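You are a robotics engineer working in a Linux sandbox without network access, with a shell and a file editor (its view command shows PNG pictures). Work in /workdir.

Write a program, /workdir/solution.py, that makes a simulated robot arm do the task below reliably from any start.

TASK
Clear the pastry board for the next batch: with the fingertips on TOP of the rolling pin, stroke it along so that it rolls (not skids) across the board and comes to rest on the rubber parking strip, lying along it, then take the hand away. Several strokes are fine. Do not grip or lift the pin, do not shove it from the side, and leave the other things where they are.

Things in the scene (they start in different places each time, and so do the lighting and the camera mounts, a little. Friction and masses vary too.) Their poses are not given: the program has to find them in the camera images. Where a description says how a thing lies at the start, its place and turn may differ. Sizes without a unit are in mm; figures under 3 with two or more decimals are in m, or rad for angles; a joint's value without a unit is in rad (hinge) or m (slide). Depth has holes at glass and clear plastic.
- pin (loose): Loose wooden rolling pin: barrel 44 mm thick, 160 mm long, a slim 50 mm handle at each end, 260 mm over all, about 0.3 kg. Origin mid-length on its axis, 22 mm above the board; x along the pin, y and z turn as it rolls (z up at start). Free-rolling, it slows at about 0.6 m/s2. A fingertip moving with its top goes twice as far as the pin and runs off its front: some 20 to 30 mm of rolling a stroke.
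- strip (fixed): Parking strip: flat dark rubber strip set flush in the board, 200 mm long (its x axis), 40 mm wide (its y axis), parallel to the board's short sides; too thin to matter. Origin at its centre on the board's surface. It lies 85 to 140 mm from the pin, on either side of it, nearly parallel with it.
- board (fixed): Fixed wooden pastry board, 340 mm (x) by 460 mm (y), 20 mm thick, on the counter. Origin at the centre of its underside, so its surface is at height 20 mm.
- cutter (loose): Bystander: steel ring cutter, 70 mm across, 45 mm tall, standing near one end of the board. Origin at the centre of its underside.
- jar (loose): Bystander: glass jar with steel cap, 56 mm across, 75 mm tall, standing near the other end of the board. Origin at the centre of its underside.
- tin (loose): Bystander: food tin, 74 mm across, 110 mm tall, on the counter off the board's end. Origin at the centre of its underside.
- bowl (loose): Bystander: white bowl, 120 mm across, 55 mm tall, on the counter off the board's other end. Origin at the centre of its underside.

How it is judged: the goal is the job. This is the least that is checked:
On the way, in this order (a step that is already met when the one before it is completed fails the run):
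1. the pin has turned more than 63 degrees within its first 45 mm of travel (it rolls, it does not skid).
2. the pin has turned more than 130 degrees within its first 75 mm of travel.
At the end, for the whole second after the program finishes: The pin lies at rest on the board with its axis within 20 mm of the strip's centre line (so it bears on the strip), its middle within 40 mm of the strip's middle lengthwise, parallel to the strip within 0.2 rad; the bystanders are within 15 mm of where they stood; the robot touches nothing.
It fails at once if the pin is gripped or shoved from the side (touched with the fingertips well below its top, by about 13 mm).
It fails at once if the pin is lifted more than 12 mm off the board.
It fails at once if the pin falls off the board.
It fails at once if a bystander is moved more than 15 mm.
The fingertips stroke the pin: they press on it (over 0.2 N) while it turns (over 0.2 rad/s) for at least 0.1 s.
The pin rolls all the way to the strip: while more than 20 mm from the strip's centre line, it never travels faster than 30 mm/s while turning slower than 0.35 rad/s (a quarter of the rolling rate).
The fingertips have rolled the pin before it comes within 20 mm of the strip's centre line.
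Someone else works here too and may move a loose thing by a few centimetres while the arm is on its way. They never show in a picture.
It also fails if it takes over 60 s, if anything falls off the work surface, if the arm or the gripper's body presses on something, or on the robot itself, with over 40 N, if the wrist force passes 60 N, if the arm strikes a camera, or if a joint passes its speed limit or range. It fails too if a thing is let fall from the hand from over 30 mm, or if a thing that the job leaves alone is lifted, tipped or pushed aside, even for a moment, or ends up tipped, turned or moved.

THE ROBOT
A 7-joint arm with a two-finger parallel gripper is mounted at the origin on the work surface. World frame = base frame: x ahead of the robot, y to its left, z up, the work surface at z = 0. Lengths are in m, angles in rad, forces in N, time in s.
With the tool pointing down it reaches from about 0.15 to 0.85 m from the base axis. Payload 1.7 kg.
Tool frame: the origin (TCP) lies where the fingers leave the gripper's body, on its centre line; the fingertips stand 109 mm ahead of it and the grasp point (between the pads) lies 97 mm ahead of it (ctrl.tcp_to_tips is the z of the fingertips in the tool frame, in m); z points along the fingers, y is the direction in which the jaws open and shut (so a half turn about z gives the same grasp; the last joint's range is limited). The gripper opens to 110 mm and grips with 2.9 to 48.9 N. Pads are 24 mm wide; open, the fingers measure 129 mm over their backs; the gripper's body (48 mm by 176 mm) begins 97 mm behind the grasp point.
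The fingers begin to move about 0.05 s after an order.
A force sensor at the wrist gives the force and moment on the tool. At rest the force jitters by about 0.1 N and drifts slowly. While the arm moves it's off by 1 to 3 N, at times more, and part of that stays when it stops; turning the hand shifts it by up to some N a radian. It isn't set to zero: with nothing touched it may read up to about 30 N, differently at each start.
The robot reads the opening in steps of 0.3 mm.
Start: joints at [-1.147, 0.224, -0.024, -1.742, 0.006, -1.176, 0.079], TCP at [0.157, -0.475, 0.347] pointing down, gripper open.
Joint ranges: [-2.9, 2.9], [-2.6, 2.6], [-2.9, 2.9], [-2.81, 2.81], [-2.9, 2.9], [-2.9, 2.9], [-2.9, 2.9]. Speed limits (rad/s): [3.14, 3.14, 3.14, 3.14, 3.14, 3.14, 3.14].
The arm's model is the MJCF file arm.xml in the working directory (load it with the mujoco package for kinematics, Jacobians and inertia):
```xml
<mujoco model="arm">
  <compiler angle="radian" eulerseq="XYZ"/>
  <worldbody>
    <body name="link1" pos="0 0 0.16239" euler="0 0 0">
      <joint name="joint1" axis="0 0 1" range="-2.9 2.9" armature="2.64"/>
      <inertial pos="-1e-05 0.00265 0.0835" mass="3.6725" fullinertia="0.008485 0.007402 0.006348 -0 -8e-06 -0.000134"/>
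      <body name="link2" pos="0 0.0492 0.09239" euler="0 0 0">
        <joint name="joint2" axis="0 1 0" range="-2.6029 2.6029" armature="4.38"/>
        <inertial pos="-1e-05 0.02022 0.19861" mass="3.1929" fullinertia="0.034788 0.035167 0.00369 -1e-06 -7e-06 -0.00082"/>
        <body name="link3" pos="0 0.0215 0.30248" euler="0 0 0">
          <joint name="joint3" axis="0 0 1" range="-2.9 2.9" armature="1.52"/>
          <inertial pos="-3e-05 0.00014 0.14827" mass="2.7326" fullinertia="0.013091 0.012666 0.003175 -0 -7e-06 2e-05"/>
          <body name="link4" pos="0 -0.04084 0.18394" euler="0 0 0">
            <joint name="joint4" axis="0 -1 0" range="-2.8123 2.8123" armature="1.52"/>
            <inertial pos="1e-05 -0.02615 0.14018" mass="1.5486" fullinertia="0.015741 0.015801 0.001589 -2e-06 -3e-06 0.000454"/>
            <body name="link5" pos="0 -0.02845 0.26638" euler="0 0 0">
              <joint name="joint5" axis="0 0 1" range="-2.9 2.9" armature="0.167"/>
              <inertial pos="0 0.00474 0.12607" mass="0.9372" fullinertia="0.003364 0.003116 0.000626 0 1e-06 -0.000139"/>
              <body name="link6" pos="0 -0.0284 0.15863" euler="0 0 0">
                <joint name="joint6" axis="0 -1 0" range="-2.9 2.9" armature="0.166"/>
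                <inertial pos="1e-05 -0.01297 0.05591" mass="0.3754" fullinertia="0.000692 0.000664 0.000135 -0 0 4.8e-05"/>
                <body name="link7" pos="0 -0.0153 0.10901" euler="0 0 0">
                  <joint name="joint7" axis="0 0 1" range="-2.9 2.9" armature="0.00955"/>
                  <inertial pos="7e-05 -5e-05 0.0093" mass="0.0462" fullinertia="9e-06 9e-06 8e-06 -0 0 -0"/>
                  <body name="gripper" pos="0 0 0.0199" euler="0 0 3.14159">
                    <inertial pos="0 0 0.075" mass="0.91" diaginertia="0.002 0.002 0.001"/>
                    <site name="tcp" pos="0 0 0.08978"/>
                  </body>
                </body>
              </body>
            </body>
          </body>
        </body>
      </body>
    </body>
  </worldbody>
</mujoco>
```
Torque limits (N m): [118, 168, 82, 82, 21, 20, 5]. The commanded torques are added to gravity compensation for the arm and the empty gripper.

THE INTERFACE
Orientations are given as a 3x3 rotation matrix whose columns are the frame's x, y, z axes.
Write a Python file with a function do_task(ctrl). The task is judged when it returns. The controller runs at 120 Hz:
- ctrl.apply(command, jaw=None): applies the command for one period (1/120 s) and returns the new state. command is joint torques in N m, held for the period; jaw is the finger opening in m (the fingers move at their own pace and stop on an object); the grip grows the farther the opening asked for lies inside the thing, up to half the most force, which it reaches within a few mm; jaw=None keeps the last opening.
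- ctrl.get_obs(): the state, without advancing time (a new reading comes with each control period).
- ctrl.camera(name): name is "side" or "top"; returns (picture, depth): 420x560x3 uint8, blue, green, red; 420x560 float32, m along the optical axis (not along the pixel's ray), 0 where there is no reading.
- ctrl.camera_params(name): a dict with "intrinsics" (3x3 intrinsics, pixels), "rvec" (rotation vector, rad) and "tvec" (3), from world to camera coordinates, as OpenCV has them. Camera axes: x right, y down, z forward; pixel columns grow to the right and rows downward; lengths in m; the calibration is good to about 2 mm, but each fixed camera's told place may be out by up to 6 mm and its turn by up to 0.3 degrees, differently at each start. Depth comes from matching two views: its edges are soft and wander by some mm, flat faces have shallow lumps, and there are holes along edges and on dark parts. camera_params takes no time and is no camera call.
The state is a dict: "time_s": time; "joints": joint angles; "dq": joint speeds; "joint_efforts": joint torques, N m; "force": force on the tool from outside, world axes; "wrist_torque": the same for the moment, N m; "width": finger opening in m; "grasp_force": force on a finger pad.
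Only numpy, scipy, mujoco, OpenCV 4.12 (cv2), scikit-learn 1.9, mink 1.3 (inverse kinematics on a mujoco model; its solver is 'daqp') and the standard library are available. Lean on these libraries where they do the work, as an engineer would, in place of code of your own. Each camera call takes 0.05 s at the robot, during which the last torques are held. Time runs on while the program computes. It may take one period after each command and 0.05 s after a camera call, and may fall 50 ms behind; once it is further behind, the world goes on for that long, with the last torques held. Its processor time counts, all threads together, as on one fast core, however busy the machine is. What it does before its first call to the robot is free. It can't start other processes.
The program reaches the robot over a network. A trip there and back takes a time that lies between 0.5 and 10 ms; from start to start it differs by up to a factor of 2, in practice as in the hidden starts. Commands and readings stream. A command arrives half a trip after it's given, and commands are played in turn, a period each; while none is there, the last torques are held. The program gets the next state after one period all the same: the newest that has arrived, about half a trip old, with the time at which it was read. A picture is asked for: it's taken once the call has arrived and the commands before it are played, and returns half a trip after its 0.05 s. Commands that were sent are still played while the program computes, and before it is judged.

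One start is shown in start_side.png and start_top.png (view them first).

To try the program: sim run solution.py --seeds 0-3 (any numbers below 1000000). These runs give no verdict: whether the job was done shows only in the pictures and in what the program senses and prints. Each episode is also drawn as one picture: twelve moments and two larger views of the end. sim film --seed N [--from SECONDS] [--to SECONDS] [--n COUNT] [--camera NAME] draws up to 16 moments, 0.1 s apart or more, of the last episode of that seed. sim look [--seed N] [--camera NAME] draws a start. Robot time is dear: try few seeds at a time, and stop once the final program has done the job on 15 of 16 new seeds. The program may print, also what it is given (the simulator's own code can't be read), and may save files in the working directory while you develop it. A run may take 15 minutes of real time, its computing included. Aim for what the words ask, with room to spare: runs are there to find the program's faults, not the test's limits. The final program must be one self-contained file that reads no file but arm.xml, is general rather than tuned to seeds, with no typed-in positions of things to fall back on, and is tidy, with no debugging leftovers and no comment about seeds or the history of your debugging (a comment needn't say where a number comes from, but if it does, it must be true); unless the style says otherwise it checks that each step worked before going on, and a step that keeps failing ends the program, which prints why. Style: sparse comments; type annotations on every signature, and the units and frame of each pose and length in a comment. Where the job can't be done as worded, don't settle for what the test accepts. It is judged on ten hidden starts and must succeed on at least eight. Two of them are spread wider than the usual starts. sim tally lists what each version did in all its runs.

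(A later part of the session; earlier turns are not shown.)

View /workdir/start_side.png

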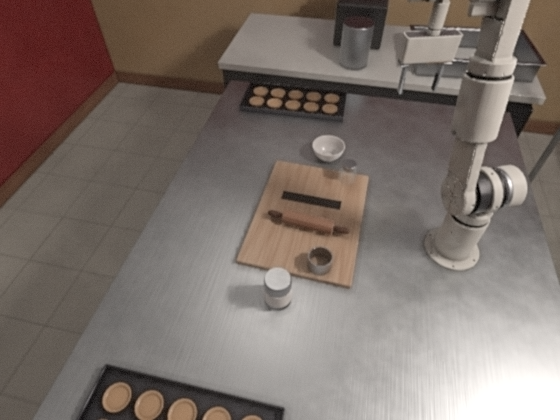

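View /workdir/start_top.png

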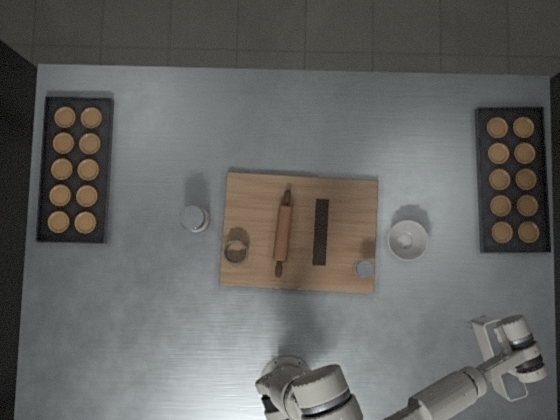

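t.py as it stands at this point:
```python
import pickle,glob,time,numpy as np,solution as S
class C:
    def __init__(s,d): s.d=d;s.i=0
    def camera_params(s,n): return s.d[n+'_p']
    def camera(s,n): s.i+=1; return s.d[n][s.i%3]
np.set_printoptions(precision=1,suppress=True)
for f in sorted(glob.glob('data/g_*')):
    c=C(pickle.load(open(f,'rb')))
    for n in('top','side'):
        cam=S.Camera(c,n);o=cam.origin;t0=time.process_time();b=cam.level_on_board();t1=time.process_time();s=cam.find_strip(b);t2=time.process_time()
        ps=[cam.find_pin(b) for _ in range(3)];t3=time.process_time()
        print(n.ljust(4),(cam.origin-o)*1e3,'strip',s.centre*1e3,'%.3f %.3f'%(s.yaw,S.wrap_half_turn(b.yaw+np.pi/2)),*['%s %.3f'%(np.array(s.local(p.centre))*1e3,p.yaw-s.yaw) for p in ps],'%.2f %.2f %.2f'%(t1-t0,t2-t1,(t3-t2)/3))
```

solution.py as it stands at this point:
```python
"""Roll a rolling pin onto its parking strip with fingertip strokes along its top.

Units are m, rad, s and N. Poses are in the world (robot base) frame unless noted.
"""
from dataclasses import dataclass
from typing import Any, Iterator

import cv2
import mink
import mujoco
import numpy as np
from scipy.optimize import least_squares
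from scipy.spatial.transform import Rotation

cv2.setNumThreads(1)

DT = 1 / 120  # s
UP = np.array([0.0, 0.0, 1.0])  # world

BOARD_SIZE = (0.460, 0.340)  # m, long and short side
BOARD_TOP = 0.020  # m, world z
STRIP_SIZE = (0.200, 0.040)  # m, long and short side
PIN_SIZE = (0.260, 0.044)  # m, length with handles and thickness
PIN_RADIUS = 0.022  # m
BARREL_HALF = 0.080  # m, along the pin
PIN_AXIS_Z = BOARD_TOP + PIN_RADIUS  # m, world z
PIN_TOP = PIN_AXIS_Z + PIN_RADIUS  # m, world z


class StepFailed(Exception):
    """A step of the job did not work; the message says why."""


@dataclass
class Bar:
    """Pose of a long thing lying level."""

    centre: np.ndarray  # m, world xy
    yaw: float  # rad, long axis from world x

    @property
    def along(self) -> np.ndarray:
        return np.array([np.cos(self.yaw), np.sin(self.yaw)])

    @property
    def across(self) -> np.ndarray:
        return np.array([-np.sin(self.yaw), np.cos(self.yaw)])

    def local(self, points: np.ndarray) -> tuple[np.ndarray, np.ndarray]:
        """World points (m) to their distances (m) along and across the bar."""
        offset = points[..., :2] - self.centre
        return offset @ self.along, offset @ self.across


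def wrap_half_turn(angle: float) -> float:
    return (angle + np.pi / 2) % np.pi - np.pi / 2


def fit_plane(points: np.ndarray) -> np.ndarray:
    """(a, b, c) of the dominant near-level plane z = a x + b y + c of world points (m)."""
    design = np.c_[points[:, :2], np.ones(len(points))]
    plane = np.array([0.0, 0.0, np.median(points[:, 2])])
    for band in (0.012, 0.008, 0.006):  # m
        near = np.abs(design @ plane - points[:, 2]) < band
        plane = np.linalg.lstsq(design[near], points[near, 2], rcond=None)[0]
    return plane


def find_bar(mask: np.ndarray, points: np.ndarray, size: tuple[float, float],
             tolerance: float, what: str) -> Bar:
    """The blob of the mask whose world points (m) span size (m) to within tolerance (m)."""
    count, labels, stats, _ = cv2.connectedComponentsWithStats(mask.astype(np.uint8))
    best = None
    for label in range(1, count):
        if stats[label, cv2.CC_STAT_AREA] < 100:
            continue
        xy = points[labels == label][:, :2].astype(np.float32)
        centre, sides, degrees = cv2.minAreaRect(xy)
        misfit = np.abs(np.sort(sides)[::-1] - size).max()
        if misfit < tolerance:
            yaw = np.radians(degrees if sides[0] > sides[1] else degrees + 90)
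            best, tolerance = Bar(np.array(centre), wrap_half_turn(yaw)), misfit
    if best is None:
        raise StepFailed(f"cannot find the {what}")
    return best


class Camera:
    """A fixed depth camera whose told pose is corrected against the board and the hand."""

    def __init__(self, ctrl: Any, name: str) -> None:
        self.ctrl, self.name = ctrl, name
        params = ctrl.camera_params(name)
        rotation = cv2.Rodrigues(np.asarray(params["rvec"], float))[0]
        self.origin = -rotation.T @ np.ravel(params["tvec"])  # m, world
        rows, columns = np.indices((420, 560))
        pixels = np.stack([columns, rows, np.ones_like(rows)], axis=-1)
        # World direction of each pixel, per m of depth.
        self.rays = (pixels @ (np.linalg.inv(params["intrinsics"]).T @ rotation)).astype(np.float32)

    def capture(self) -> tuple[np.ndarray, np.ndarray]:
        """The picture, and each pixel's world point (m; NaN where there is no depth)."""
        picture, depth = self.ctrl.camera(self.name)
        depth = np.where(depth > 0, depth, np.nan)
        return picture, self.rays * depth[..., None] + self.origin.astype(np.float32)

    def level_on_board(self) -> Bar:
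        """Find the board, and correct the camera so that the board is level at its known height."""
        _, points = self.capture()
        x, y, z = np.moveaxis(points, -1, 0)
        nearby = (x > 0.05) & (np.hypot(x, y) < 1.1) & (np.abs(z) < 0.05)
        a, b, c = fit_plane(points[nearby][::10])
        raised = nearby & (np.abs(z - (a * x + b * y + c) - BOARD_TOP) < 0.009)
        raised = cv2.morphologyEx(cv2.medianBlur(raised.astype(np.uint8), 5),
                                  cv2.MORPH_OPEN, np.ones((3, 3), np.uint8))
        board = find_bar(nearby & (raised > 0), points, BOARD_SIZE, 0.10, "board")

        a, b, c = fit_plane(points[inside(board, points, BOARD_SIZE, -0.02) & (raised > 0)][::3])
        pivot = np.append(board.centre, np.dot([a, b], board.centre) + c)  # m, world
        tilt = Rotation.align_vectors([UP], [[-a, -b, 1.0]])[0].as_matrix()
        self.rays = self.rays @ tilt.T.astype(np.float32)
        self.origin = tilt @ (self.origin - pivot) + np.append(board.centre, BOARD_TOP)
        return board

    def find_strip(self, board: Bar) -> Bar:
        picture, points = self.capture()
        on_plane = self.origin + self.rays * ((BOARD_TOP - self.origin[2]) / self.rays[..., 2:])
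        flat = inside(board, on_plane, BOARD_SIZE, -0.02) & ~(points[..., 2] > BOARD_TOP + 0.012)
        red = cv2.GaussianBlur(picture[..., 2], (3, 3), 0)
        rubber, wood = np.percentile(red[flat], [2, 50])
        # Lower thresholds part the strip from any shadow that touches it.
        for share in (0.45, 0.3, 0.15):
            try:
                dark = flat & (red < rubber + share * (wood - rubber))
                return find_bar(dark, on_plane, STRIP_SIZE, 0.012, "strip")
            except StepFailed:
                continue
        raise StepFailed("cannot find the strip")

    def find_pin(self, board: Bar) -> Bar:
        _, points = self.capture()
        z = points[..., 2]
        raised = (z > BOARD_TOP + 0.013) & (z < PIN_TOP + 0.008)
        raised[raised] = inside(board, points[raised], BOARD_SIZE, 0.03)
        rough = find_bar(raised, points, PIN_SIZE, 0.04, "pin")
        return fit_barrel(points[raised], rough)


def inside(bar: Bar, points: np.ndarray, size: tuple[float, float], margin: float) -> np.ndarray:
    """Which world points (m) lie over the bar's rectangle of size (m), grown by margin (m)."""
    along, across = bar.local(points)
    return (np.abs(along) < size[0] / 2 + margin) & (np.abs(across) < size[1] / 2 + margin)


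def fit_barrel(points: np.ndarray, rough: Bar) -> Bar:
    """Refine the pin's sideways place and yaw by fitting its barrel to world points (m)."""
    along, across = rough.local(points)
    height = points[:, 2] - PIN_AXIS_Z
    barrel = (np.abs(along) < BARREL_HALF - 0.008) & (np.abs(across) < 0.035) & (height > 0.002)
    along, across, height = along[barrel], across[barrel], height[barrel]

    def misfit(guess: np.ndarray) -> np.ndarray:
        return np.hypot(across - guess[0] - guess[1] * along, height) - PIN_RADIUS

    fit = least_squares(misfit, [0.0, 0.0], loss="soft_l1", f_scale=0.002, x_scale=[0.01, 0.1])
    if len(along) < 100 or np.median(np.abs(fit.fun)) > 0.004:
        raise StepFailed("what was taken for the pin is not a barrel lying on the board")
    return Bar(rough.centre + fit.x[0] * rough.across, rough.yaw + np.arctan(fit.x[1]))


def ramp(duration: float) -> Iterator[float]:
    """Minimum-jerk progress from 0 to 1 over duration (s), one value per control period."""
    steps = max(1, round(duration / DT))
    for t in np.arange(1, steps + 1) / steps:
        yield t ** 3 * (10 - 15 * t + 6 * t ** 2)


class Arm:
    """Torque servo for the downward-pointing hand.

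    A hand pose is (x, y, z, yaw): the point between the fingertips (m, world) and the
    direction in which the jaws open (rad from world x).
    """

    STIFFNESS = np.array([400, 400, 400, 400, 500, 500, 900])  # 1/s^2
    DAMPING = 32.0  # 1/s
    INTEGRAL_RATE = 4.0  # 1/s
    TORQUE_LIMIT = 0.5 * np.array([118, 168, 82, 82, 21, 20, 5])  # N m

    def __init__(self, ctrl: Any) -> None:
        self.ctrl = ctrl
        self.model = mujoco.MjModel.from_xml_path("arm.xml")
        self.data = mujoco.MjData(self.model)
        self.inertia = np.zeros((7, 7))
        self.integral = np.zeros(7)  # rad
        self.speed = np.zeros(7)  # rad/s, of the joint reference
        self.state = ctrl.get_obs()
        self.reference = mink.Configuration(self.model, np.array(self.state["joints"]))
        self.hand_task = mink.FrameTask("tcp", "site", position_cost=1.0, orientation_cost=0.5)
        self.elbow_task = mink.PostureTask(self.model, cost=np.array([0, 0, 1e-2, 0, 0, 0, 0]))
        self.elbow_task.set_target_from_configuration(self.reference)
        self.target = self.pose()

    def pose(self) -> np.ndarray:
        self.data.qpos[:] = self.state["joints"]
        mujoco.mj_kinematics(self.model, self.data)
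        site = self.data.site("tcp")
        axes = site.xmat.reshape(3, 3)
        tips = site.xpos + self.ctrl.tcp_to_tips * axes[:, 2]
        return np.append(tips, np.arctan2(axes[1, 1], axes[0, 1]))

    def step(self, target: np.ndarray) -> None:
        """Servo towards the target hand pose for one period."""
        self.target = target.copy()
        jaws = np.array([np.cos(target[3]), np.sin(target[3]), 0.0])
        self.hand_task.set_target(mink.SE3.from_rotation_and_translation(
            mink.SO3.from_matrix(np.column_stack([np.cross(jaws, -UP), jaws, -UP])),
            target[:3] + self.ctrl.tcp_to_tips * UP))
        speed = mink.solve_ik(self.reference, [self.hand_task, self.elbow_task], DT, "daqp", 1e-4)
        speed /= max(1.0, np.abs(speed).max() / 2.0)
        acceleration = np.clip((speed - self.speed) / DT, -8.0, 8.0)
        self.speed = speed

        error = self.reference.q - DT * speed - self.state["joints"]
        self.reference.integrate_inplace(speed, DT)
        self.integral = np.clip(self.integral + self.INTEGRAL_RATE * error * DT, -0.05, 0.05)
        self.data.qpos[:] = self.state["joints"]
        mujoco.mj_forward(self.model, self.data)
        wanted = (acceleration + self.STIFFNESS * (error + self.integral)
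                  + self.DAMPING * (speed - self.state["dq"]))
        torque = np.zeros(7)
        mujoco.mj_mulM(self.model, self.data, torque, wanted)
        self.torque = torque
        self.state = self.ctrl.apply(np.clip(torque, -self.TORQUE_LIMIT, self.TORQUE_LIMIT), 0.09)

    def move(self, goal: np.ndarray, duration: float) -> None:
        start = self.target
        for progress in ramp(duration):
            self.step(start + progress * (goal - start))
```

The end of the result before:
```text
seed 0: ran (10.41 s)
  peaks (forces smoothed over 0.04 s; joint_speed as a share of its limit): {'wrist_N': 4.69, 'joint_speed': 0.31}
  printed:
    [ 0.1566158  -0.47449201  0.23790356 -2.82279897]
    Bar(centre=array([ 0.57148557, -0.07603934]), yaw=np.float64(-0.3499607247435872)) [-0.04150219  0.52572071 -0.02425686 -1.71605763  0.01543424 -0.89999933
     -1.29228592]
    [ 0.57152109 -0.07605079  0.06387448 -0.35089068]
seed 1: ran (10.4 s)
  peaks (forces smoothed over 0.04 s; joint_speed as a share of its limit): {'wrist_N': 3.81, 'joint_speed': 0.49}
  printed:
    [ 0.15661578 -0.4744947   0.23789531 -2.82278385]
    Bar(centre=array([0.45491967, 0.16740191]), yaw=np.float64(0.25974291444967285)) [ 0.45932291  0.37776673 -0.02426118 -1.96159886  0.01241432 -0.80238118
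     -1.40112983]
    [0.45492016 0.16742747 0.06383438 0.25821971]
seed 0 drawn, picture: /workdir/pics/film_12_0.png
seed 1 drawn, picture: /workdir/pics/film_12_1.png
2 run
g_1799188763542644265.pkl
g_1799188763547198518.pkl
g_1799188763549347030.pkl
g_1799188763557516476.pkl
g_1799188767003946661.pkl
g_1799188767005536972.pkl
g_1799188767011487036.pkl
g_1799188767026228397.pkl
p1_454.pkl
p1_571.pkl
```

```bash
cd /workdir; cat > pl.py <<'E'
import numpy as np,cv2
COL=[(0,0,220),(0,150,0),(220,0,0),(0,160,220),(200,0,200),(160,160,0),(0,0,0)]
def plot(t,Y,name,W=1600,H=220,lim=None):
    Y=np.asarray(Y).reshape(len(t),-1);im=np.full((H,W,3),255,'u1');lo,hi=lim or (Y.min(),Y.max()+1e-9)
    X=50+(t-t[0])/(t[-1]-t[0])*(W-60)
    for v in np.linspace(lo,hi,5):
        y=int(H-15-(v-lo)/(hi-lo)*(H-30));cv2.line(im,(50,y),(W,y),(220,)*3);cv2.putText(im,'%.3g'%v,(0,y+4),0,.4,(0,0,0))
    for s in range(int(t[0])+1,int(t[-1])+1):
        x=int(np.interp(s,t,X));cv2.line(im,(x,0),(x,H),(220,)*3);cv2.putText(im,str(s),(x,H-2),0,.4,(0,0,0))
    for i,y in enumerate(Y.T): cv2.polylines(im,[np.c_[X,H-15-(y-lo)/(hi-lo)*(H-30)].astype('i4')],False,COL[i],1,cv2.LINE_AA)
    cv2.putText(im,name,(60,12),0,.5,(0,0,0));return im
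E
cat > v2.py <<'E'
from pl import *;import pickle,glob,solution as S
rows=[]
for f in sorted(glob.glob('data/p1*')):
    L,pics=pickle.load(open(f,'rb'));t=L[:,0];r=[]
    for pose,(im,P),w,o in pics[::3]:
        b=S.Bar(pose[:2],pose[3]);a,c=b.local(P);z=P[...,2];m=(abs(a)<.15)&(abs(c)<.1)&(z<.36);print(w,pose)
        v=np.full((720,820,3),255,'u1')
        for k in range(0,360,20): cv2.line(v,(0,719-2*k),(820,719-2*k),(225,)*3);cv2.putText(v,str(k),(0,719-2*k),0,.35,(0,0,0))
        for k in(-24,-12,0,12,24):cv2.line(v,(680+2*k,0),(680+2*k,720),(200,200,255))
        for A,C,Z in zip(a[m],c[m],z[m]):
            cv2.circle(v,(int(280+A*2000),int(719-Z*2000)),1,(0,0,0) if abs(C)<.03 else (0,0,255),-1)
            if abs(A)<.07:cv2.circle(v,(int(680+C*2000),int(719-Z*2000)),0,(0,0,0))
        r.append(v)
    yy,xx=np.nonzero(m);cy,cx=int(yy.mean()),int(xx.mean())
    r.append(cv2.resize(im[cy-60:cy+60,cx-35:cx+35],None,fx=6,fy=6,interpolation=cv2.INTER_CUBIC))
    rows.append(np.hstack(r))
cv2.imwrite('a.png',np.vstack(rows))
cv2.imwrite('b.png',np.vstack([plot(t,(L[:,5:8]-L[:,1:4])*1e3,'err mm',lim=(-3,3)),plot(t,L[:,9:12]-L[0,9:12],'F'),plot(t,L[:,12:15]-L[0,12:15],'M'),plot(t,L[:,15:22]*1e3,'qerr'),plot(t,L[:,29:36],'tau'),plot(t,L[:,7]*1e3,'z',lim=(60,80))]))
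E
python v2.py
```

View /workdir/a.png

View /workdir/b.png

```text
0.08999599999999999 [0.45489832 0.16720441 0.12962967 0.26125145]
0.08999599999999999 [0.45493787 0.16723926 0.08476178 0.25851073]
0.08999599999999999 [ 0.57137302 -0.07609363  0.12963693 -0.34815519]
0.08999599999999999 [ 0.57141017 -0.0762455   0.08477413 -0.35054332]
```

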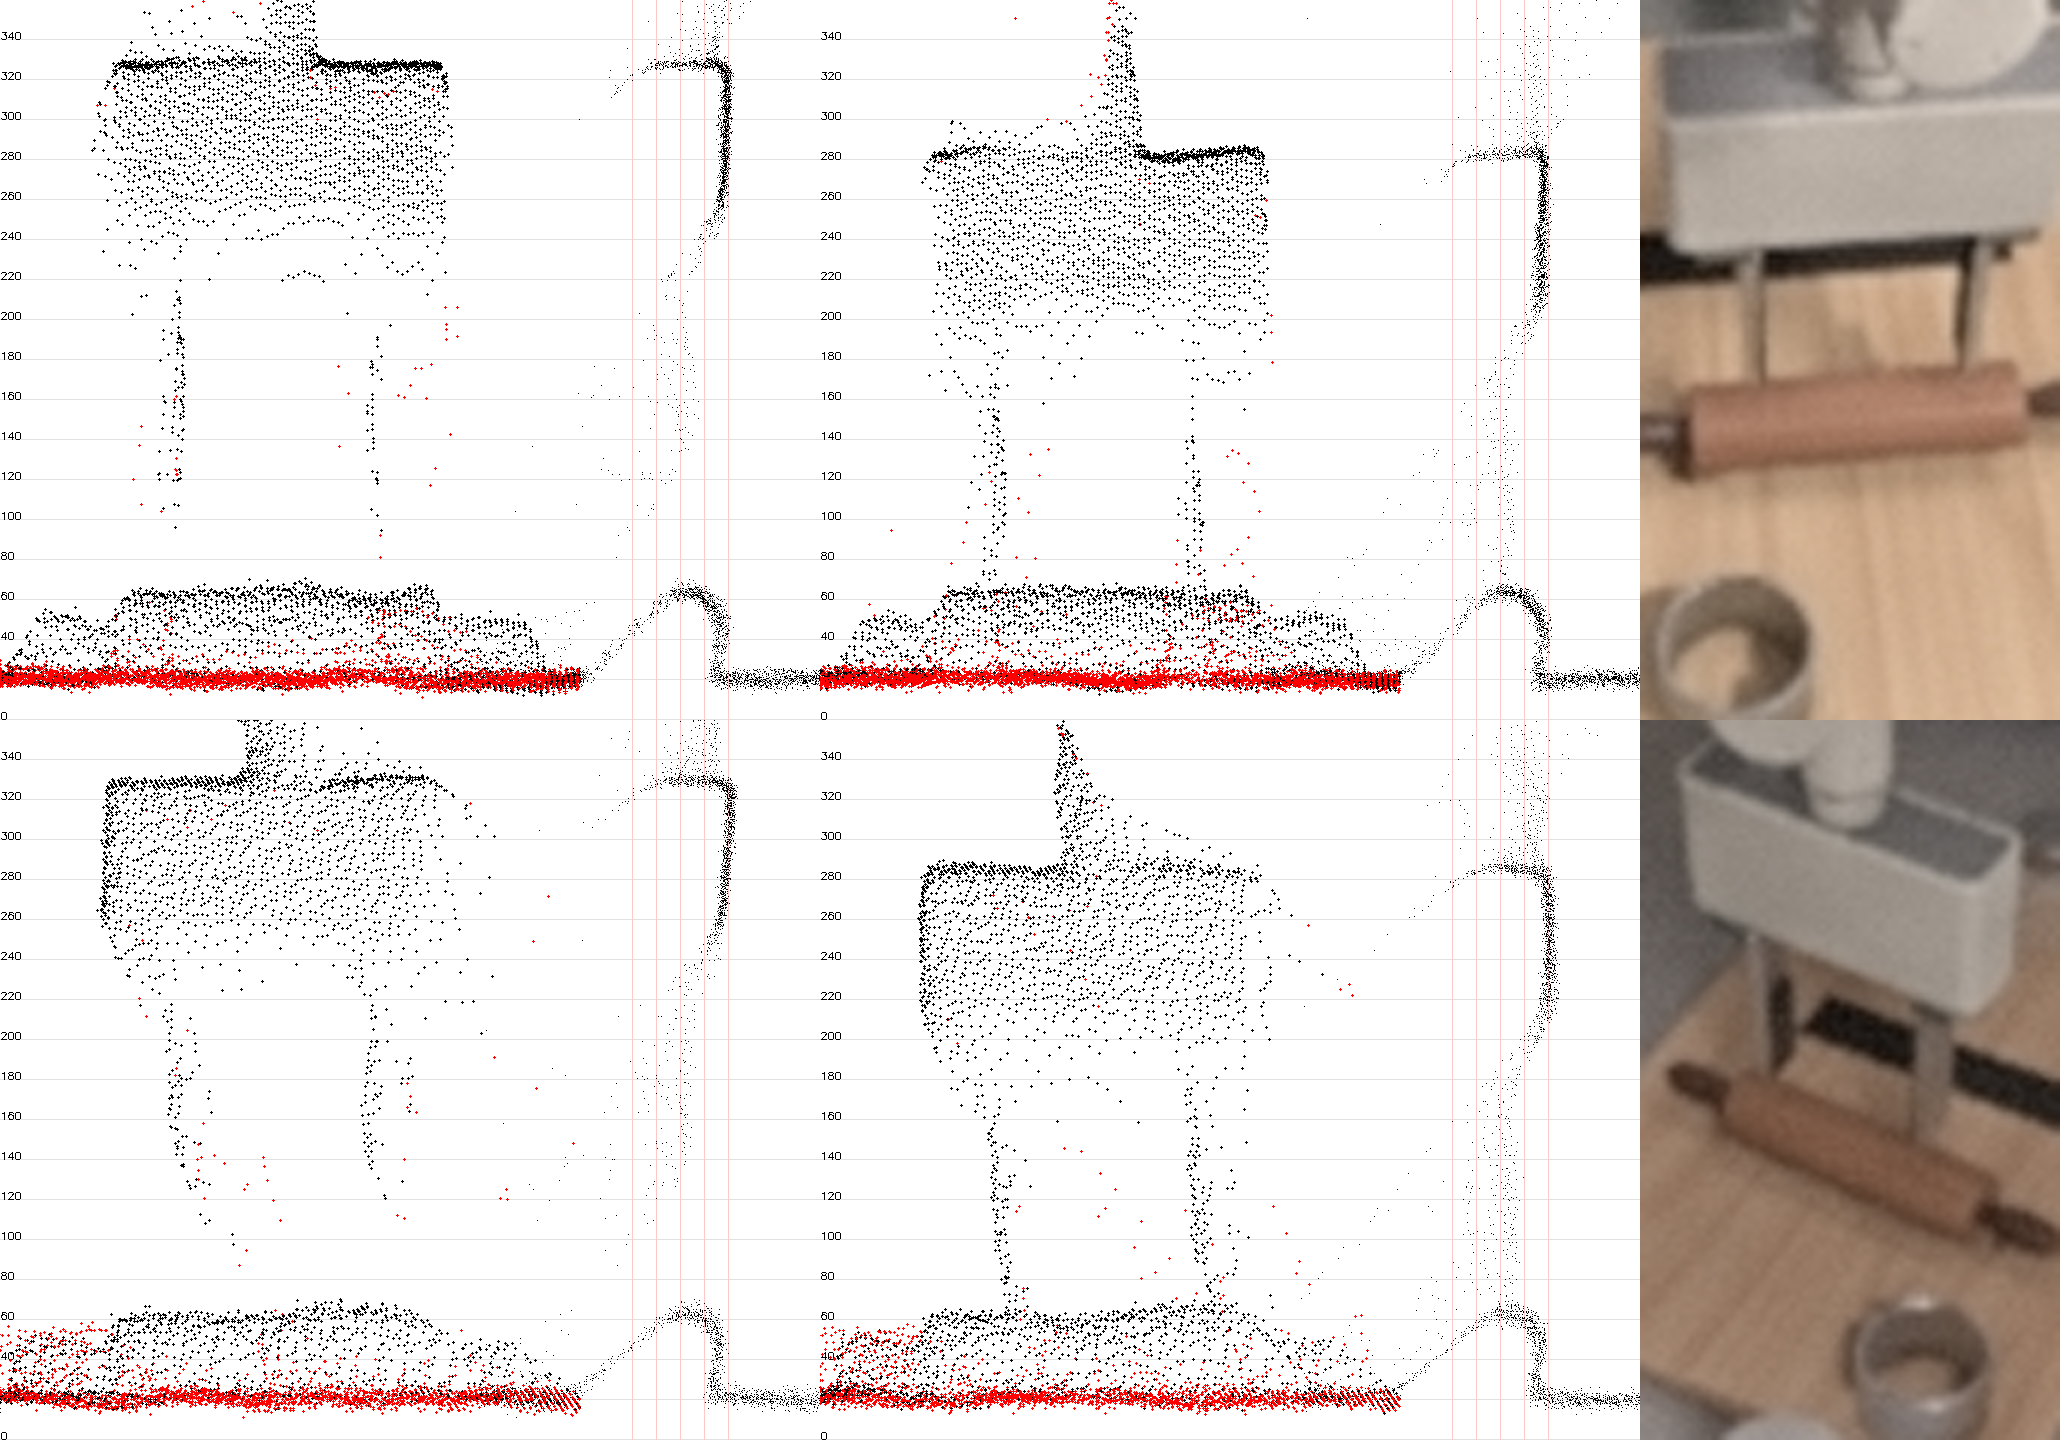

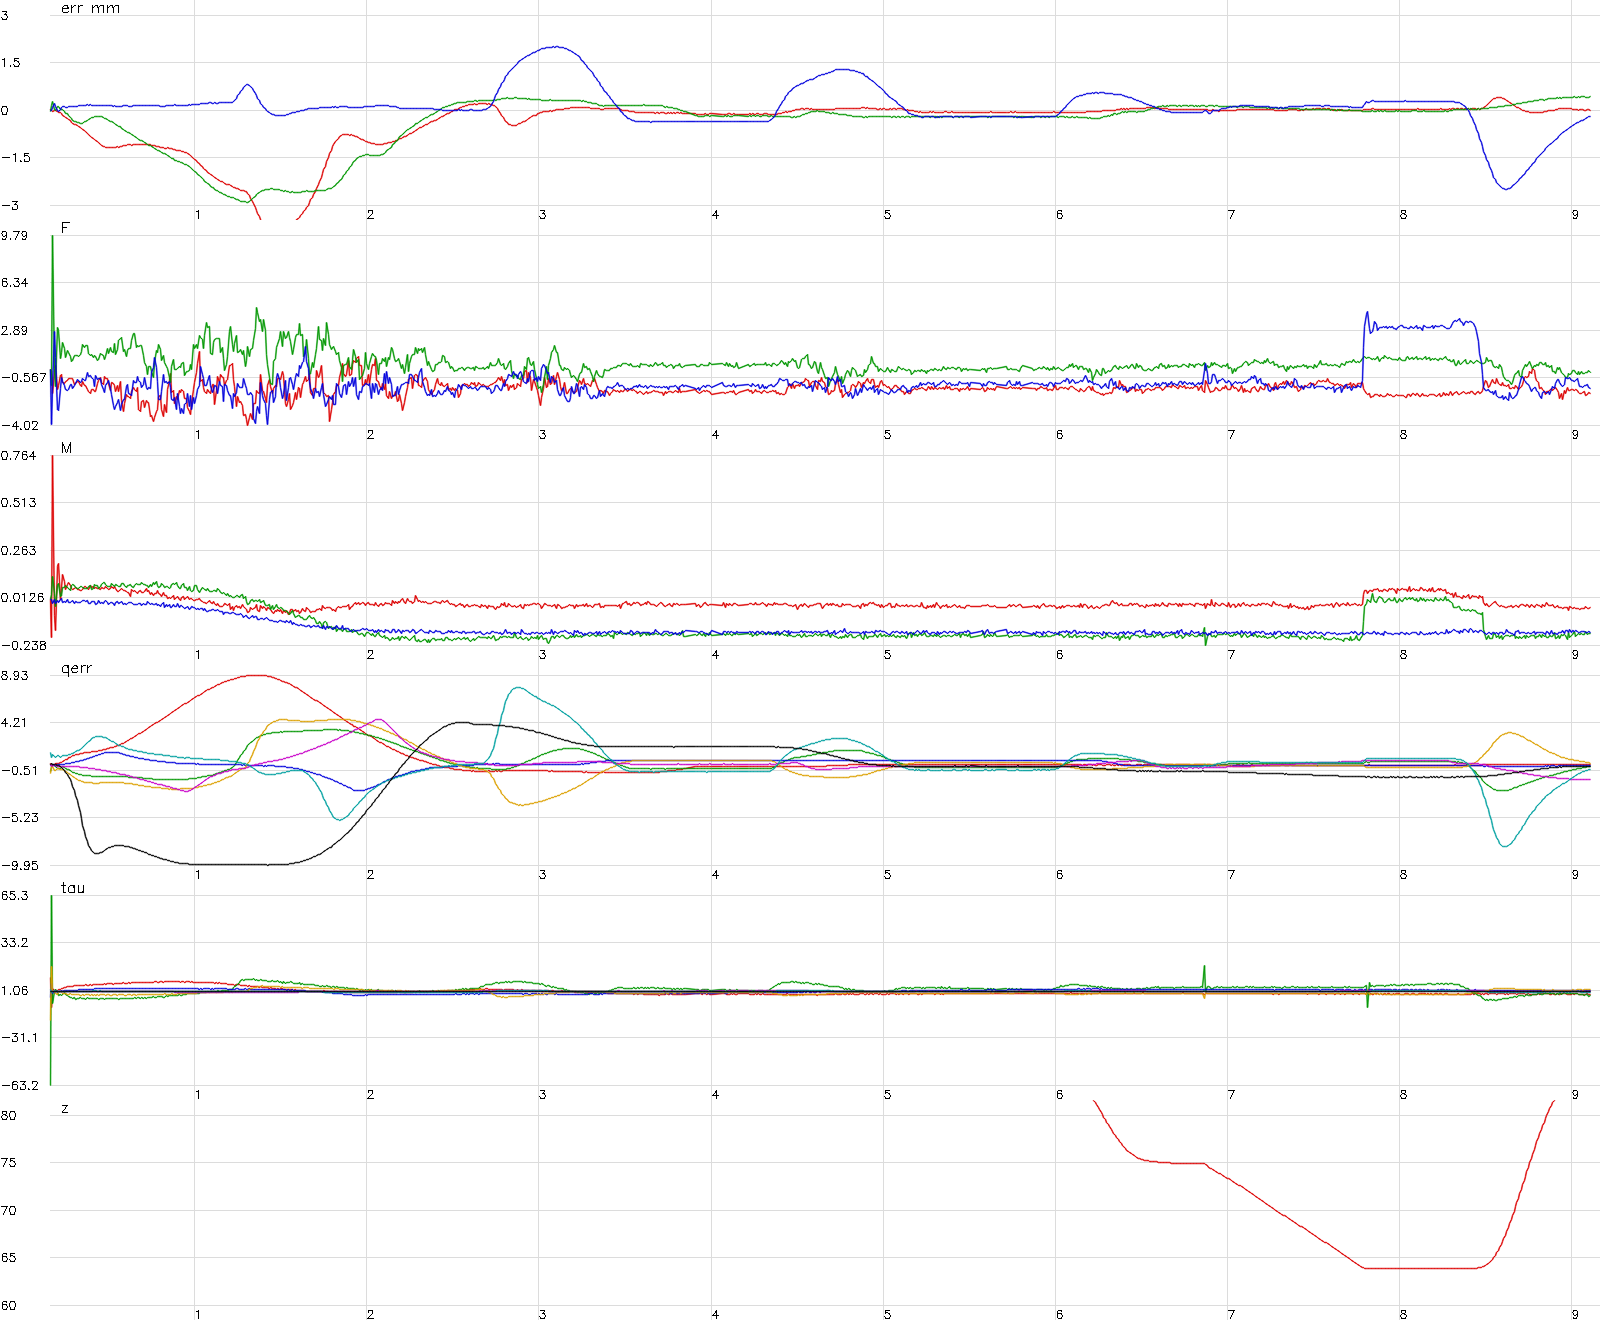

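```bash
cd /workdir; python - <<'E'
s=open('solution.py').read()
s=s[:s.index("    def find_pin(")]
s=s.replace('''# m, world z


class StepFailed''','''# m, world z
HAND_HALF_THICKNESS = 0.024  # m, along tool x

JAW_OPENING = 0.085  # m; two spaced fingertips can steer the pin
TRAVEL_Z = 0.20  # m, world z of the fingertips, above every bystander
LOOK_Z = PIN_TOP + 0.022  # m, world z of the fingertips between strokes
PRESS = 6.0  # N
MAX_ROLL = 0.020  # m of pin travel per stroke
MAX_CURVATURE = 3.0  # rad of steering per m of pin travel
DEADLINE = 50.0  # s; no stroke starts later


class StepFailed''')
s+='''    def find_pin(self, board: Bar) -> Bar:
        _, points = self.capture()
        raised = (points[..., 2] > BOARD_TOP + 0.013) & (points[..., 2] < PIN_TOP + 0.008)
        raised[raised] = inside(board, points[raised], BOARD_SIZE, 0.04)
        points = points[raised]
        pin = fit_barrel(points, match_pin_outline(points, board))

        # Depth smears along the line of sight, so the handles' ends are taken
        # from where the sight lines pass the pin's axis.
        rays = points - self.origin
        ray_along = rays[:, :2] @ pin.along
        ray_section = np.c_[rays[:, :2] @ pin.across, rays[:, 2]]
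        eye_along, eye_across = pin.local(self.origin)
        eye_section = np.array([eye_across, self.origin[2] - PIN_AXIS_Z])
        scale = -(ray_section @ eye_section) / (ray_section ** 2).sum(axis=1)
        miss = np.linalg.norm(eye_section + scale[:, None] * ray_section, axis=1)
        along = eye_along + scale * ray_along
        along = along[(miss < 0.008) & (np.abs(along) < PIN_SIZE[0] / 2 + 0.03)]
        if len(along) < 50 or abs(np.ptp(along) - PIN_SIZE[0]) > 0.025:
            return pin
        return Bar(pin.centre + np.percentile(along, [1, 99]).mean() * pin.along, pin.yaw)

    def align_on_hand(self, hand_pose: np.ndarray) -> np.ndarray:
        """Shift the camera so that the hand's flat face is seen where the joints put it.

        Returns the shift (m, world xy).
        """
        _, points = self.capture()
        hand = Bar(hand_pose[:2], hand_pose[3])
        along, across = hand.local(points)
        error = across - np.copysign(HAND_HALF_THICKNESS, hand.local(self.origin)[1])
        above_tcp = points[..., 2] - hand_pose[2] - self.ctrl.tcp_to_tips
        face = (np.abs(along) < 0.06) & (np.abs(error) < 0.02) & (np.abs(above_tcp - 0.045) < 0.025)
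        if face.sum() < 100:
            raise StepFailed("cannot see the hand to align the camera")
        shift = -np.median(error[face]) * hand.across
        self.origin[:2] += shift
        return shift


def inside(bar: Bar, points: np.ndarray, size: tuple[float, float], margin: float) -> np.ndarray:
    """Which world points (m) lie over the bar's rectangle of size (m), grown by margin (m)."""
    along, across = bar.local(points)
    return (np.abs(along) < size[0] / 2 + margin) & (np.abs(across) < size[1] / 2 + margin)


def match_pin_outline(points: np.ndarray, board: Bar) -> Bar:
    """Where the pin's outline best covers the world points (m) raised above the board."""
    cell = 0.005  # m
    edges = cell * np.arange(-60.5, 61)  # m, board frame
    high = points[points[:, 2] > PIN_AXIS_Z]
    occupied = (np.histogram2d(*board.local(high), bins=[edges, edges])[0] > 0).astype(np.float32)
    window = cell * np.moveaxis(np.mgrid[-30:31, -30:31], 0, -1)  # m, board frame
    best, best_score = None, 100.0
    for yaw in np.pi / 2 + np.linspace(-0.6, 0.6, 17):
        shape = Bar(np.zeros(2), yaw)
        outline = (inside(shape, window, (2 * BARREL_HALF, 2 * PIN_RADIUS), 0.0)
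                   | inside(shape, window, (PIN_SIZE[0], PIN_RADIUS), 0.0))
        template = 1.5 * outline - 0.5 * inside(shape, window, PIN_SIZE, 0.015)
        scores = cv2.filter2D(occupied, -1, template, borderType=cv2.BORDER_CONSTANT)
        if scores.max() > best_score:
            along, across = edges[list(np.unravel_index(scores.argmax(), scores.shape))] + cell / 2
            best = Bar(board.centre + along * board.along + across * board.across, board.yaw + yaw)
            best_score = scores.max()
    if best is None:
        raise StepFailed("cannot find the pin")
    return best


def fit_barrel(points: np.ndarray, rough: Bar) -> Bar:
    """Refine the pin's sideways place and yaw by fitting its barrel to world points (m)."""
    along, across = rough.local(points)
    height = points[:, 2] - PIN_AXIS_Z
    barrel = (np.abs(along) < BARREL_HALF - 0.008) & (np.abs(across) < 0.035) & (height > 0.002)
    if barrel.sum() < 100:
        raise StepFailed("too little of the pin's barrel is in view")
    along, across, height = along[barrel], across[barrel], height[barrel]

    def misfit(guess: np.ndarray) -> np.ndarray:
        return np.hypot(across - guess[0] - guess[1] * along, height) - PIN_RADIUS

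    fit = least_squares(misfit, [0.0, 0.0], loss="cauchy", f_scale=0.003, x_scale=[0.01, 0.1])
    if np.median(np.abs(fit.fun)) > 0.004:
        raise StepFailed("what was taken for the pin is not a barrel lying on the board")
    return Bar(rough.centre + fit.x[0] * rough.across, rough.yaw + np.arctan(fit.x[1]))


def ramp(duration: float) -> Iterator[float]:
    """Minimum-jerk progress from 0 to 1 over duration (s), one value per control period."""
    steps = max(1, round(duration / DT))
    for t in np.arange(1, steps + 1) / steps:
        yield t ** 3 * (10 - 15 * t + 6 * t ** 2)


class Arm:
    """Torque servo for the downward-pointing hand.

    A hand pose is (x, y, z, yaw, tilt): the point between the fingertips (m, world), and
    the heading from world x and the upward slope of the line through them (rad).
    """

    STIFFNESS = np.array([400, 400, 400, 400, 500, 500, 900])  # 1/s^2
    DAMPING = 32.0  # 1/s
    INTEGRAL_RATE = 4.0  # 1/s
    MAX_SPEED = 2.0  # rad/s
    MAX_TORQUE = 0.5 * np.array([118, 168, 82, 82, 21, 20, 5])  # N m

    def __init__(self, ctrl: Any) -> None:
        self.ctrl = ctrl
        self.model = mujoco.MjModel.from_xml_path("arm.xml")
        self.data = mujoco.MjData(self.model)
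        self.integral = np.zeros(7)  # rad
        self.speed = np.zeros(7)  # rad/s, of the joint reference
        self.read(ctrl.get_obs())
        self.target = self.pose()
        self.reference = mink.Configuration(self.model, self.data.qpos.copy())
        self.hand_task = mink.FrameTask("tcp", "site", position_cost=1.0, orientation_cost=0.5)
        self.elbow_task = mink.PostureTask(self.model, cost=np.array([0, 0, 1e-2, 0, 0, 0, 0]))
        self.elbow_task.set_target_from_configuration(self.reference)
        self.advance_reference()

    def read(self, state: dict[str, Any]) -> None:
        self.state = state
        self.data.qpos[:] = state["joints"]
        mujoco.mj_forward(self.model, self.data)

    def pose(self) -> np.ndarray:
        site = self.data.site("tcp")
        _, jaws, fingers = site.xmat.reshape(3, 3).T
        tips = site.xpos + self.ctrl.tcp_to_tips * fingers
        return np.r_[tips, np.arctan2(jaws[1], jaws[0]), np.arcsin(jaws[2])]

    def wrench(self) -> np.ndarray:
        """Force (N) and moment (N m) on the tool in world axes, with the sensor's offset."""
        return np.r_[self.state["force"], self.state["wrist_torque"]]

    def advance_reference(self) -> np.ndarray:
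        """Bring the joint reference to the target pose; returns its speed (rad/s)."""
        yaw, tilt = self.target[3:]
        axes = Rotation.from_euler("ZX", [yaw + np.pi / 2, np.pi - tilt]).as_matrix()
        self.hand_task.set_target(mink.SE3.from_rotation_and_translation(
            mink.SO3.from_matrix(axes), self.target[:3] - self.ctrl.tcp_to_tips * axes[:, 2]))
        speed = mink.solve_ik(self.reference, [self.hand_task, self.elbow_task], DT, "daqp", 1e-4)
        speed /= max(1.0, np.abs(speed).max() / self.MAX_SPEED)
        self.reference.integrate_inplace(speed, DT)
        return speed

    def step(self, target: np.ndarray) -> None:
        """Servo towards the target hand pose for one period."""
        self.target = target.copy()
        error = self.reference.q - self.state["joints"]
        speed = self.advance_reference()
        acceleration = np.clip((speed - self.speed) / DT, -4.0, 4.0)
        self.speed = speed
        self.integral = np.clip(self.integral + self.INTEGRAL_RATE * error * DT, -0.05, 0.05)
        wanted = (acceleration + self.STIFFNESS * (error + self.integral)
                  + self.DAMPING * (speed - self.state["dq"]))
        torque = np.zeros(7)
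        mujoco.mj_mulM(self.model, self.data, torque, wanted)
        self.read(self.ctrl.apply(np.clip(torque, -self.MAX_TORQUE, self.MAX_TORQUE), JAW_OPENING))

    def move(self, goal: np.ndarray, duration: float) -> None:
        """Go straight to the goal hand pose in duration (s), or longer if it is far."""
        start = self.target
        duration = max(duration, 2.8 * np.sqrt(np.linalg.norm(goal[:3] - start[:3])),
                       1.2 * abs(goal[3] - start[3]))
        for progress in ramp(duration):
            self.step(start + progress * (goal - start))

    def rise(self, z: float) -> None:
        """Lift the fingertips straight up to world height z (m)."""
        self.move(np.r_[self.target[:2], z, self.target[3:]], 0.6)

    def rest(self, duration: float) -> np.ndarray:
        """Hold still for duration (s); returns the mean wrench of its second half."""
        readings = []
        for _ in ramp(duration):
            self.step(self.target)
            readings.append(self.wrench())
        return np.mean(readings[len(readings) // 2:], axis=0)


class Touch:
    """Presses both fingertips evenly on the pin by yielding in height and tilt."""

    YIELD = 0.0016  # m/s per N
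    TILT_YIELD = 0.08  # rad/s per N m
    SMOOTHING = 0.2
    FLOOR = PIN_TOP - 0.004  # m, lowest world z of the fingertips

    def __init__(self, arm: Arm) -> None:
        self.arm = arm
        self.offset = arm.rest(0.2)
        self.wrench = np.zeros(6)  # N and N m, world axes

    @property
    def force(self) -> float:
        return self.wrench[2]

    def step(self, hand: Bar) -> None:
        """Press for one period with the line through the fingertips at the given pose."""
        self.wrench += self.SMOOTHING * (self.arm.wrench() - self.offset - self.wrench)
        if np.linalg.norm(self.wrench[:3]) > 4 * PRESS:
            raise StepFailed("the fingertips met too much resistance")
        if self.arm.pose()[2] < self.FLOOR:
            raise StepFailed("the fingertips are not on top of the pin")
        z = self.arm.target[2] + self.YIELD * (self.force - PRESS) * DT
        tilt = self.arm.target[4] - self.TILT_YIELD * (self.wrench[3:5] @ hand.across) * DT
        self.arm.step(np.r_[hand.centre, z, hand.yaw, np.clip(tilt, -0.02, 0.02)])

    def land(self, hand: Bar) -> None:
        pressed = 0.0  # s
        for _ in ramp(2.0):
            self.step(hand)
            pressed = pressed + DT if self.force > 0.7 * PRESS else 0.0
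            if pressed > 0.1:
                return
        raise StepFailed("the fingertips did not settle on the pin")


def stroke(arm: Arm, pin: Bar, roll: float, turn: float) -> None:
    """Roll the pin by roll (m, along pin.across) while steering it by turn (rad about world z).

    The fingertips go twice as far as the pin, from just behind its crest to just ahead of it.
    """
    yaw = arm.target[3] + wrap_half_turn(pin.yaw - arm.target[3])
    start = pin.centre - roll / 2 * pin.across  # m, world xy
    sweep = 2 * roll * Bar(start, pin.yaw + turn / 2).across  # m, world xy
    arm.move(np.r_[start, PIN_TOP + 0.003, yaw, 0.0], 0.6)
    touch = Touch(arm)
    try:
        touch.land(Bar(start, yaw))
        for progress in ramp(0.6 + 0.8 * abs(roll) / MAX_ROLL):
            touch.step(Bar(start + progress * sweep, yaw + progress * turn))
    finally:
        arm.rise(LOOK_Z)


def retry(arm: Arm, action: Callable[[], Result]) -> Result:
    """Run a camera step with the arm at rest, and let its fourth failure through."""
    for _ in range(3):
        arm.rest(0.05)
        with suppress(StepFailed):
            return action()
    return action()


def locate_pin(arm: Arm, camera: Camera, board: Bar, strip: Bar) -> Bar:
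    """The pin's pose from two pictures that agree, with its yaw taken nearest the strip's."""
    last = None
    for _ in range(8):
        pin = retry(arm, lambda: camera.find_pin(board))
        pin.yaw = strip.yaw + wrap_half_turn(pin.yaw - strip.yaw)
        if last is not None and abs(last.local(pin.centre)[1]) < 0.003:
            return Bar((pin.centre + last.centre) / 2, (pin.yaw + last.yaw) / 2)
        last = pin
    raise StepFailed("the pin does not lie still")


def parking_error(pin: Bar, strip: Bar) -> np.ndarray:
    """The pin in the strip's frame: lengthwise (m), sideways (m) and skew (rad)."""
    return np.r_[strip.local(pin.centre), pin.yaw - strip.yaw]


def plan_stroke(pin: Bar, strip: Bar) -> tuple[float, float]:
    """The next roll (m) and turn (rad): aim at the strip's middle, then straighten up."""
    lengthwise, sideways, skew = parking_error(pin, strip)
    strokes_left = max(1, np.ceil(abs(sideways) / MAX_ROLL - 0.1))
    roll = -sideways / strokes_left
    max_turn = MAX_CURVATURE * abs(roll)
    max_skew = min(0.2, 0.5 * max_turn * (strokes_left - 1))
    aim = -1.5 * np.sign(sideways) * np.arctan2(lengthwise, abs(sideways))
    return roll, np.clip(np.clip(aim, -max_skew, max_skew) - skew, -max_turn, max_turn)


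def approach(arm: Arm, pin: Bar) -> None:
    # Turning the hand with the base keeps the last joint near the middle of its range.
    yaw = (arm.target[3] + np.arctan2(pin.centre[1], pin.centre[0])
           - np.arctan2(arm.target[1], arm.target[0]))
    yaw += wrap_half_turn(pin.yaw - yaw)
    arm.move(np.r_[pin.centre, TRAVEL_Z, yaw, 0.0], 2.5)
    arm.move(np.r_[pin.centre, LOOK_Z, yaw, 0.0], 1.0)
    arm.rest(0.2)
    if np.linalg.norm(arm.pose()[:3] - arm.target[:3]) > 0.005:
        raise StepFailed("the hand did not arrive above the pin")


def roll_to_strip(arm: Arm, camera: Camera, board: Bar, strip: Bar) -> None:
    pin = locate_pin(arm, camera, board, strip)
    failures = 0
    while abs(parking_error(pin, strip)[1]) > 0.004 and arm.state["time_s"] < DEADLINE:
        roll, turn = plan_stroke(pin, strip)
        trouble = "the pin did not follow the fingertips"
        try:
            stroke(arm, pin, roll, turn)
        except StepFailed as failure:
            trouble = str(failure)
            print(f"Stroke cut short: {trouble}")
        before, pin = pin, locate_pin(arm, camera, board, strip)
        failures = 0 if before.local(pin.centre)[1] / roll > 0.4 else failures + 1
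        if failures == 3:
            raise StepFailed(f"three strokes in a row failed: {trouble}")


def park_pin(arm: Arm, camera: Camera) -> None:
    board = retry(arm, camera.level_on_board)
    strip = retry(arm, lambda: camera.find_strip(board))
    try:
        approach(arm, locate_pin(arm, camera, board, strip))
        shift = retry(arm, lambda: camera.align_on_hand(arm.pose()))
        board.centre += shift
        strip.centre += shift
        roll_to_strip(arm, camera, board, strip)
    finally:
        arm.rise(max(TRAVEL_Z, arm.target[2]))
        arm.rest(0.3)

    error = parking_error(locate_pin(arm, camera, board, strip), strip)
    arm.rest(0.3)
    summary = (f"{1000 * error[1]:+.0f} mm from the strip's centre line, "
               f"{1000 * error[0]:+.0f} mm lengthwise, skewed {error[2]:+.2f} rad")
    if np.any(np.abs(error) > PARKED):
        raise StepFailed(f"the pin is not well parked: {summary}")
    print(f"Pin parked: {summary}")


def do_task(ctrl: Any) -> None:
    try:
        # The side camera still sees the pin when the hand is above it.
        park_pin(Arm(ctrl), Camera(ctrl, "side"))
    except StepFailed as failure:
        print(f"Stopped: {failure}")
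'''
s=s.replace("from dataclasses import dataclass\nfrom typing import Any, Iterator","from contextlib import suppress\nfrom dataclasses import dataclass\nfrom typing import Any, Callable, Iterator, TypeVar")
s=s.replace("DT = 1 / 120",'Result = TypeVar("Result")\n\nDT = 1 / 120')
s=s.replace("DEADLINE = ","PARKED = (0.035, 0.012, 0.15)  # m lengthwise, m sideways, rad; strip frame\nDEADLINE = ")
s=s.replace('''            try:
                dark = flat & (red < rubber + share * (wood - rubber))
                return find_bar(dark, on_plane, STRIP_SIZE, 0.012, "strip")
            except StepFailed:
                continue
''','''            dark = flat & (red < rubber + share * (wood - rubber))
            with suppress(StepFailed):
                return find_bar(dark, on_plane, STRIP_SIZE, 0.012, "strip")
''')
open('solution.py','w').write(s)
E
cat > hook.py <<'E'

_do=do_task
def do_task(ctrl):
    import pickle
    g=globals(); log=[]; ev=[]; pics={}
    st=Arm.step
    def step(a,t):
        st(a,t); log.append(np.r_[a.state['time_s'],t,a.pose(),a.wrench(),a.state['joints']])
    Arm.step=step
    lp=locate_pin
    def l(a,c,b,s):
        p=lp(a,c,b,s); print('t %.1f err'%a.state['time_s'],np.round(parking_error(p,s)*1e3,1)); return p
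    g['locate_pin']=l
    sk=stroke
    def k(a,p,r,t):
        i=len(log)
        try: sk(a,p,r,t)
        finally: ev.append((i,len(log),p.centre,p.yaw,r,t)); print('     roll %.1f turn %.0f minz %.1f'%(r*1e3,t*1e3,1e3*min(x[8] for x in log[i:])))
    g['stroke']=k
    al=Camera.align_on_hand
    def aa(c,p):
        s=al(c,p); print('shift',np.round(s*1e3,1),'at',p.round(3)); return s
    Camera.align_on_hand=aa
    _do(ctrl)
    name='data/r_%d.pkl'%(abs(ctrl.camera_params('side')['tvec'][0])*1e6); print(name)
    pickle.dump((np.array(log),ev),open(name,'wb'))
E
python t.py; cat solution.py hook.py > dev.py; sim run dev.py --seeds 0-1
```

```text
top  [16.8  7.8 -2.6] strip [630.4 -46.7] -0.246 -0.240 [  3.6 111.4] 3.087 [  0.9 112.2] 3.101 [  5.2 113.7] 3.070 0.03 0.02 0.03
side [2.8 0.  3. ] strip [634.1 -46.6] -0.246 -0.232 [ 10.3 115.7] 3.099 [  6.3 115.6] 3.110 [  6. 116.] 3.113 0.02 0.01 0.03
top  [ 1.  -1.4 -1.9] strip [452.1 -87.4] 0.047 0.056 [-13.6 122.5] 0.053 [-15.1 120.9] 0.033 [-13.6 121.3] 0.064 0.02 0.01 0.03
side [-1.1 -3.2  3.9] strip [456.8 -83.8] 0.050 0.042 [-12.7 123.6] 0.011 [-11.8 123.6] 0.029 [-14.6 123.2] 0.004 0.02 0.01 0.03
top  [ 5.2 16.7  6.3] strip [489.7  61.4] 0.272 0.278 [ -2.3 124.1] 0.014 [ -0.4 123. ] 0.039 [ -2.7 123.1] 0.011 0.02 0.01 0.03
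side [-1.3  0.3  2.9] strip [491.2  49.7] 0.271 0.260 [ -1.8 122.8] 0.004 [ -2.2 122.9] 0.012 [ -2.3 123.6] 0.011 0.02 0.01 0.03
top  [-6.7  5.5 -4. ] strip [ 531.5 -179.1] -0.293 -0.294 [  4.2 109.8] 3.079 [ -3.8 109.1] 2.988 [  1.8 110.2] 3.031 0.03 0.01 0.03
side [-4.4  3.3  4. ] strip [ 532.2 -180.6] -0.293 -0.292 [  1.7 111.2] 3.100 [  2.6 110.5] 3.084 [  1.6 111.9] 3.092 0.02 0.01 0.03
top  [ 19.1 -13.1   6.5] strip [507.9 -98.4] -0.160 -0.172 [-10.6 119.8] 3.075 [-10.2 119.8] 3.086 [ -9.6 122.1] 3.069 0.02 0.01 0.03
side [ 3.  -0.6 -0.3] strip [509.3 -93.1] -0.155 -0.165 [-12.4 121.7] 3.118 [-12. 122.] 3.125 [-14.1 122.5] 3.128 0.02 0.01 0.03
top  [-5.1  1.8  3.5] strip [610.9  52.8] -0.253 -0.246 [ -3.1 107.9] 3.092 [ -2.9 109.4] 3.120 [ -1.6 108. ] 3.143 0.02 0.01 0.03
side [-0.3  0.1  4.4] strip [613.8  50.2] -0.256 -0.251 [ -0.7 108.4] 3.112 [ -3.4 108.1] 3.112 [ -4.3 108.5] 3.124 0.02 0.01 0.03
top  [4.4 1.8 5.4] strip [459.1 115.7] -0.130 -0.139 [ -4.7 -99.7] 3.098 [ -8.7 -93.3] 3.197 [ -4.1 -97. ] 3.071 0.02 0.01 0.03
side [-0.7  3.3 -4.9] strip [460.5 117.5] -0.127 -0.131 [  1.8 -96.7] 3.106 [ -1.2 -96.8] 3.116 [  1.5 -95.8] 3.110 0.02 0.01 0.03
top  [-6.2 -4.7  2.7] strip [538.4   3.4] -0.073 -0.065 [ -11.7 -123.7] 3.143 [ -12.6 -122.3] 3.143 [ -10.2 -123.2] 3.147 0.02 0.01 0.03
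side [ 2.1  1.1 -3.4] strip [537.3   9.6] -0.076 -0.081 [  -2.9 -124.2] 3.183 [  -4.6 -124.9] 3.197 [  -5.3 -124.6] 3.213 0.02 0.01 0.03
seed 0: ran (28.53 s)
  peaks (forces smoothed over 0.04 s; joint_speed as a share of its limit): {'wrist_N': 10.35, 'joint_speed': 0.26}
  printed:
    t 0.3 err [  2.  112.1 -36.3]
    shift [0.5 1.5] at [ 0.566 -0.074  0.086 -0.324 -0.   ]
    t 4.9 err [  2.3 111.  -48.8]
         roll -18.5 turn 18 minz 63.6
    t 8.3 err [  1.8  92.9 -26.8]
         roll -18.6 turn -2 minz 63.5
    t 11.8 err [  4.7  73.3 -47. ]
         roll -18.3 turn -35 minz 63.6
    t 15.2 err [  2.3  54.6 -39.9]
         roll -18.2 turn -15 minz 63.6
    t 18.6 err [  1.   35.4 -39.4]
         roll -17.7 turn 13 minz 63.6
    t 22.0 err [  0.2  18.2 -69.7]
         roll -18.2 turn 54 minz 63.6
    t 25.4 err [ -1.6   1.  -32.3]
    t 26.9 err [ -0.1   0.6 -47. ]
    Pin parked: +1 mm from the strip's centre line, -0 mm lengthwise, skewed -0.05 rad
    data/r_523331.pkl
seed 1: ran (32.74 s)
  peaks (forces smoothed over 0.04 s; joint_speed as a share of its limit): {'wrist_N': 8.72, 'joint_speed': 0.33}
  printed:
    t 0.3 err [ -1.9 122.7   4.5]
    shift [-0.9  3.2] at [0.457 0.167 0.086 0.275 0.   ]
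    t 5.6 err [ -3.3 123.2   1.3]
         roll -17.6 turn 38 minz 63.7
    t 9.0 err [ -3.5 106.3 -13.4]
         roll -17.7 turn 53 minz 63.6
    t 12.3 err [-3.7 90.6 -9.1]
         roll -18.1 turn 54 minz 63.6
    t 15.8 err [-3.2 72.7  9.3]
         roll -18.2 turn 55 minz 63.6
    t 19.2 err [ -2.2  56.2 -12.5]
         roll -18.7 turn 56 minz 63.6
    t 22.6 err [-2.2 39.7 -3.3]
         roll -19.9 turn 33 minz 63.6
    t 26.1 err [-3.2 20.5 -9. ]
         roll -20.5 turn 9 minz 63.2
    t 29.6 err [-1.2 -0.7  9. ]
    t 31.1 err [-1.2 -1.1 24.5]
    Pin parked: -1 mm from the strip's centre line, -1 mm lengthwise, skewed +0.02 rad
    data/r_511479.pkl
seed 0 drawn, picture: /workdir/pics/film_14_0.png
seed 1 drawn, picture: /workdir/pics/film_14_1.png
2 run
```

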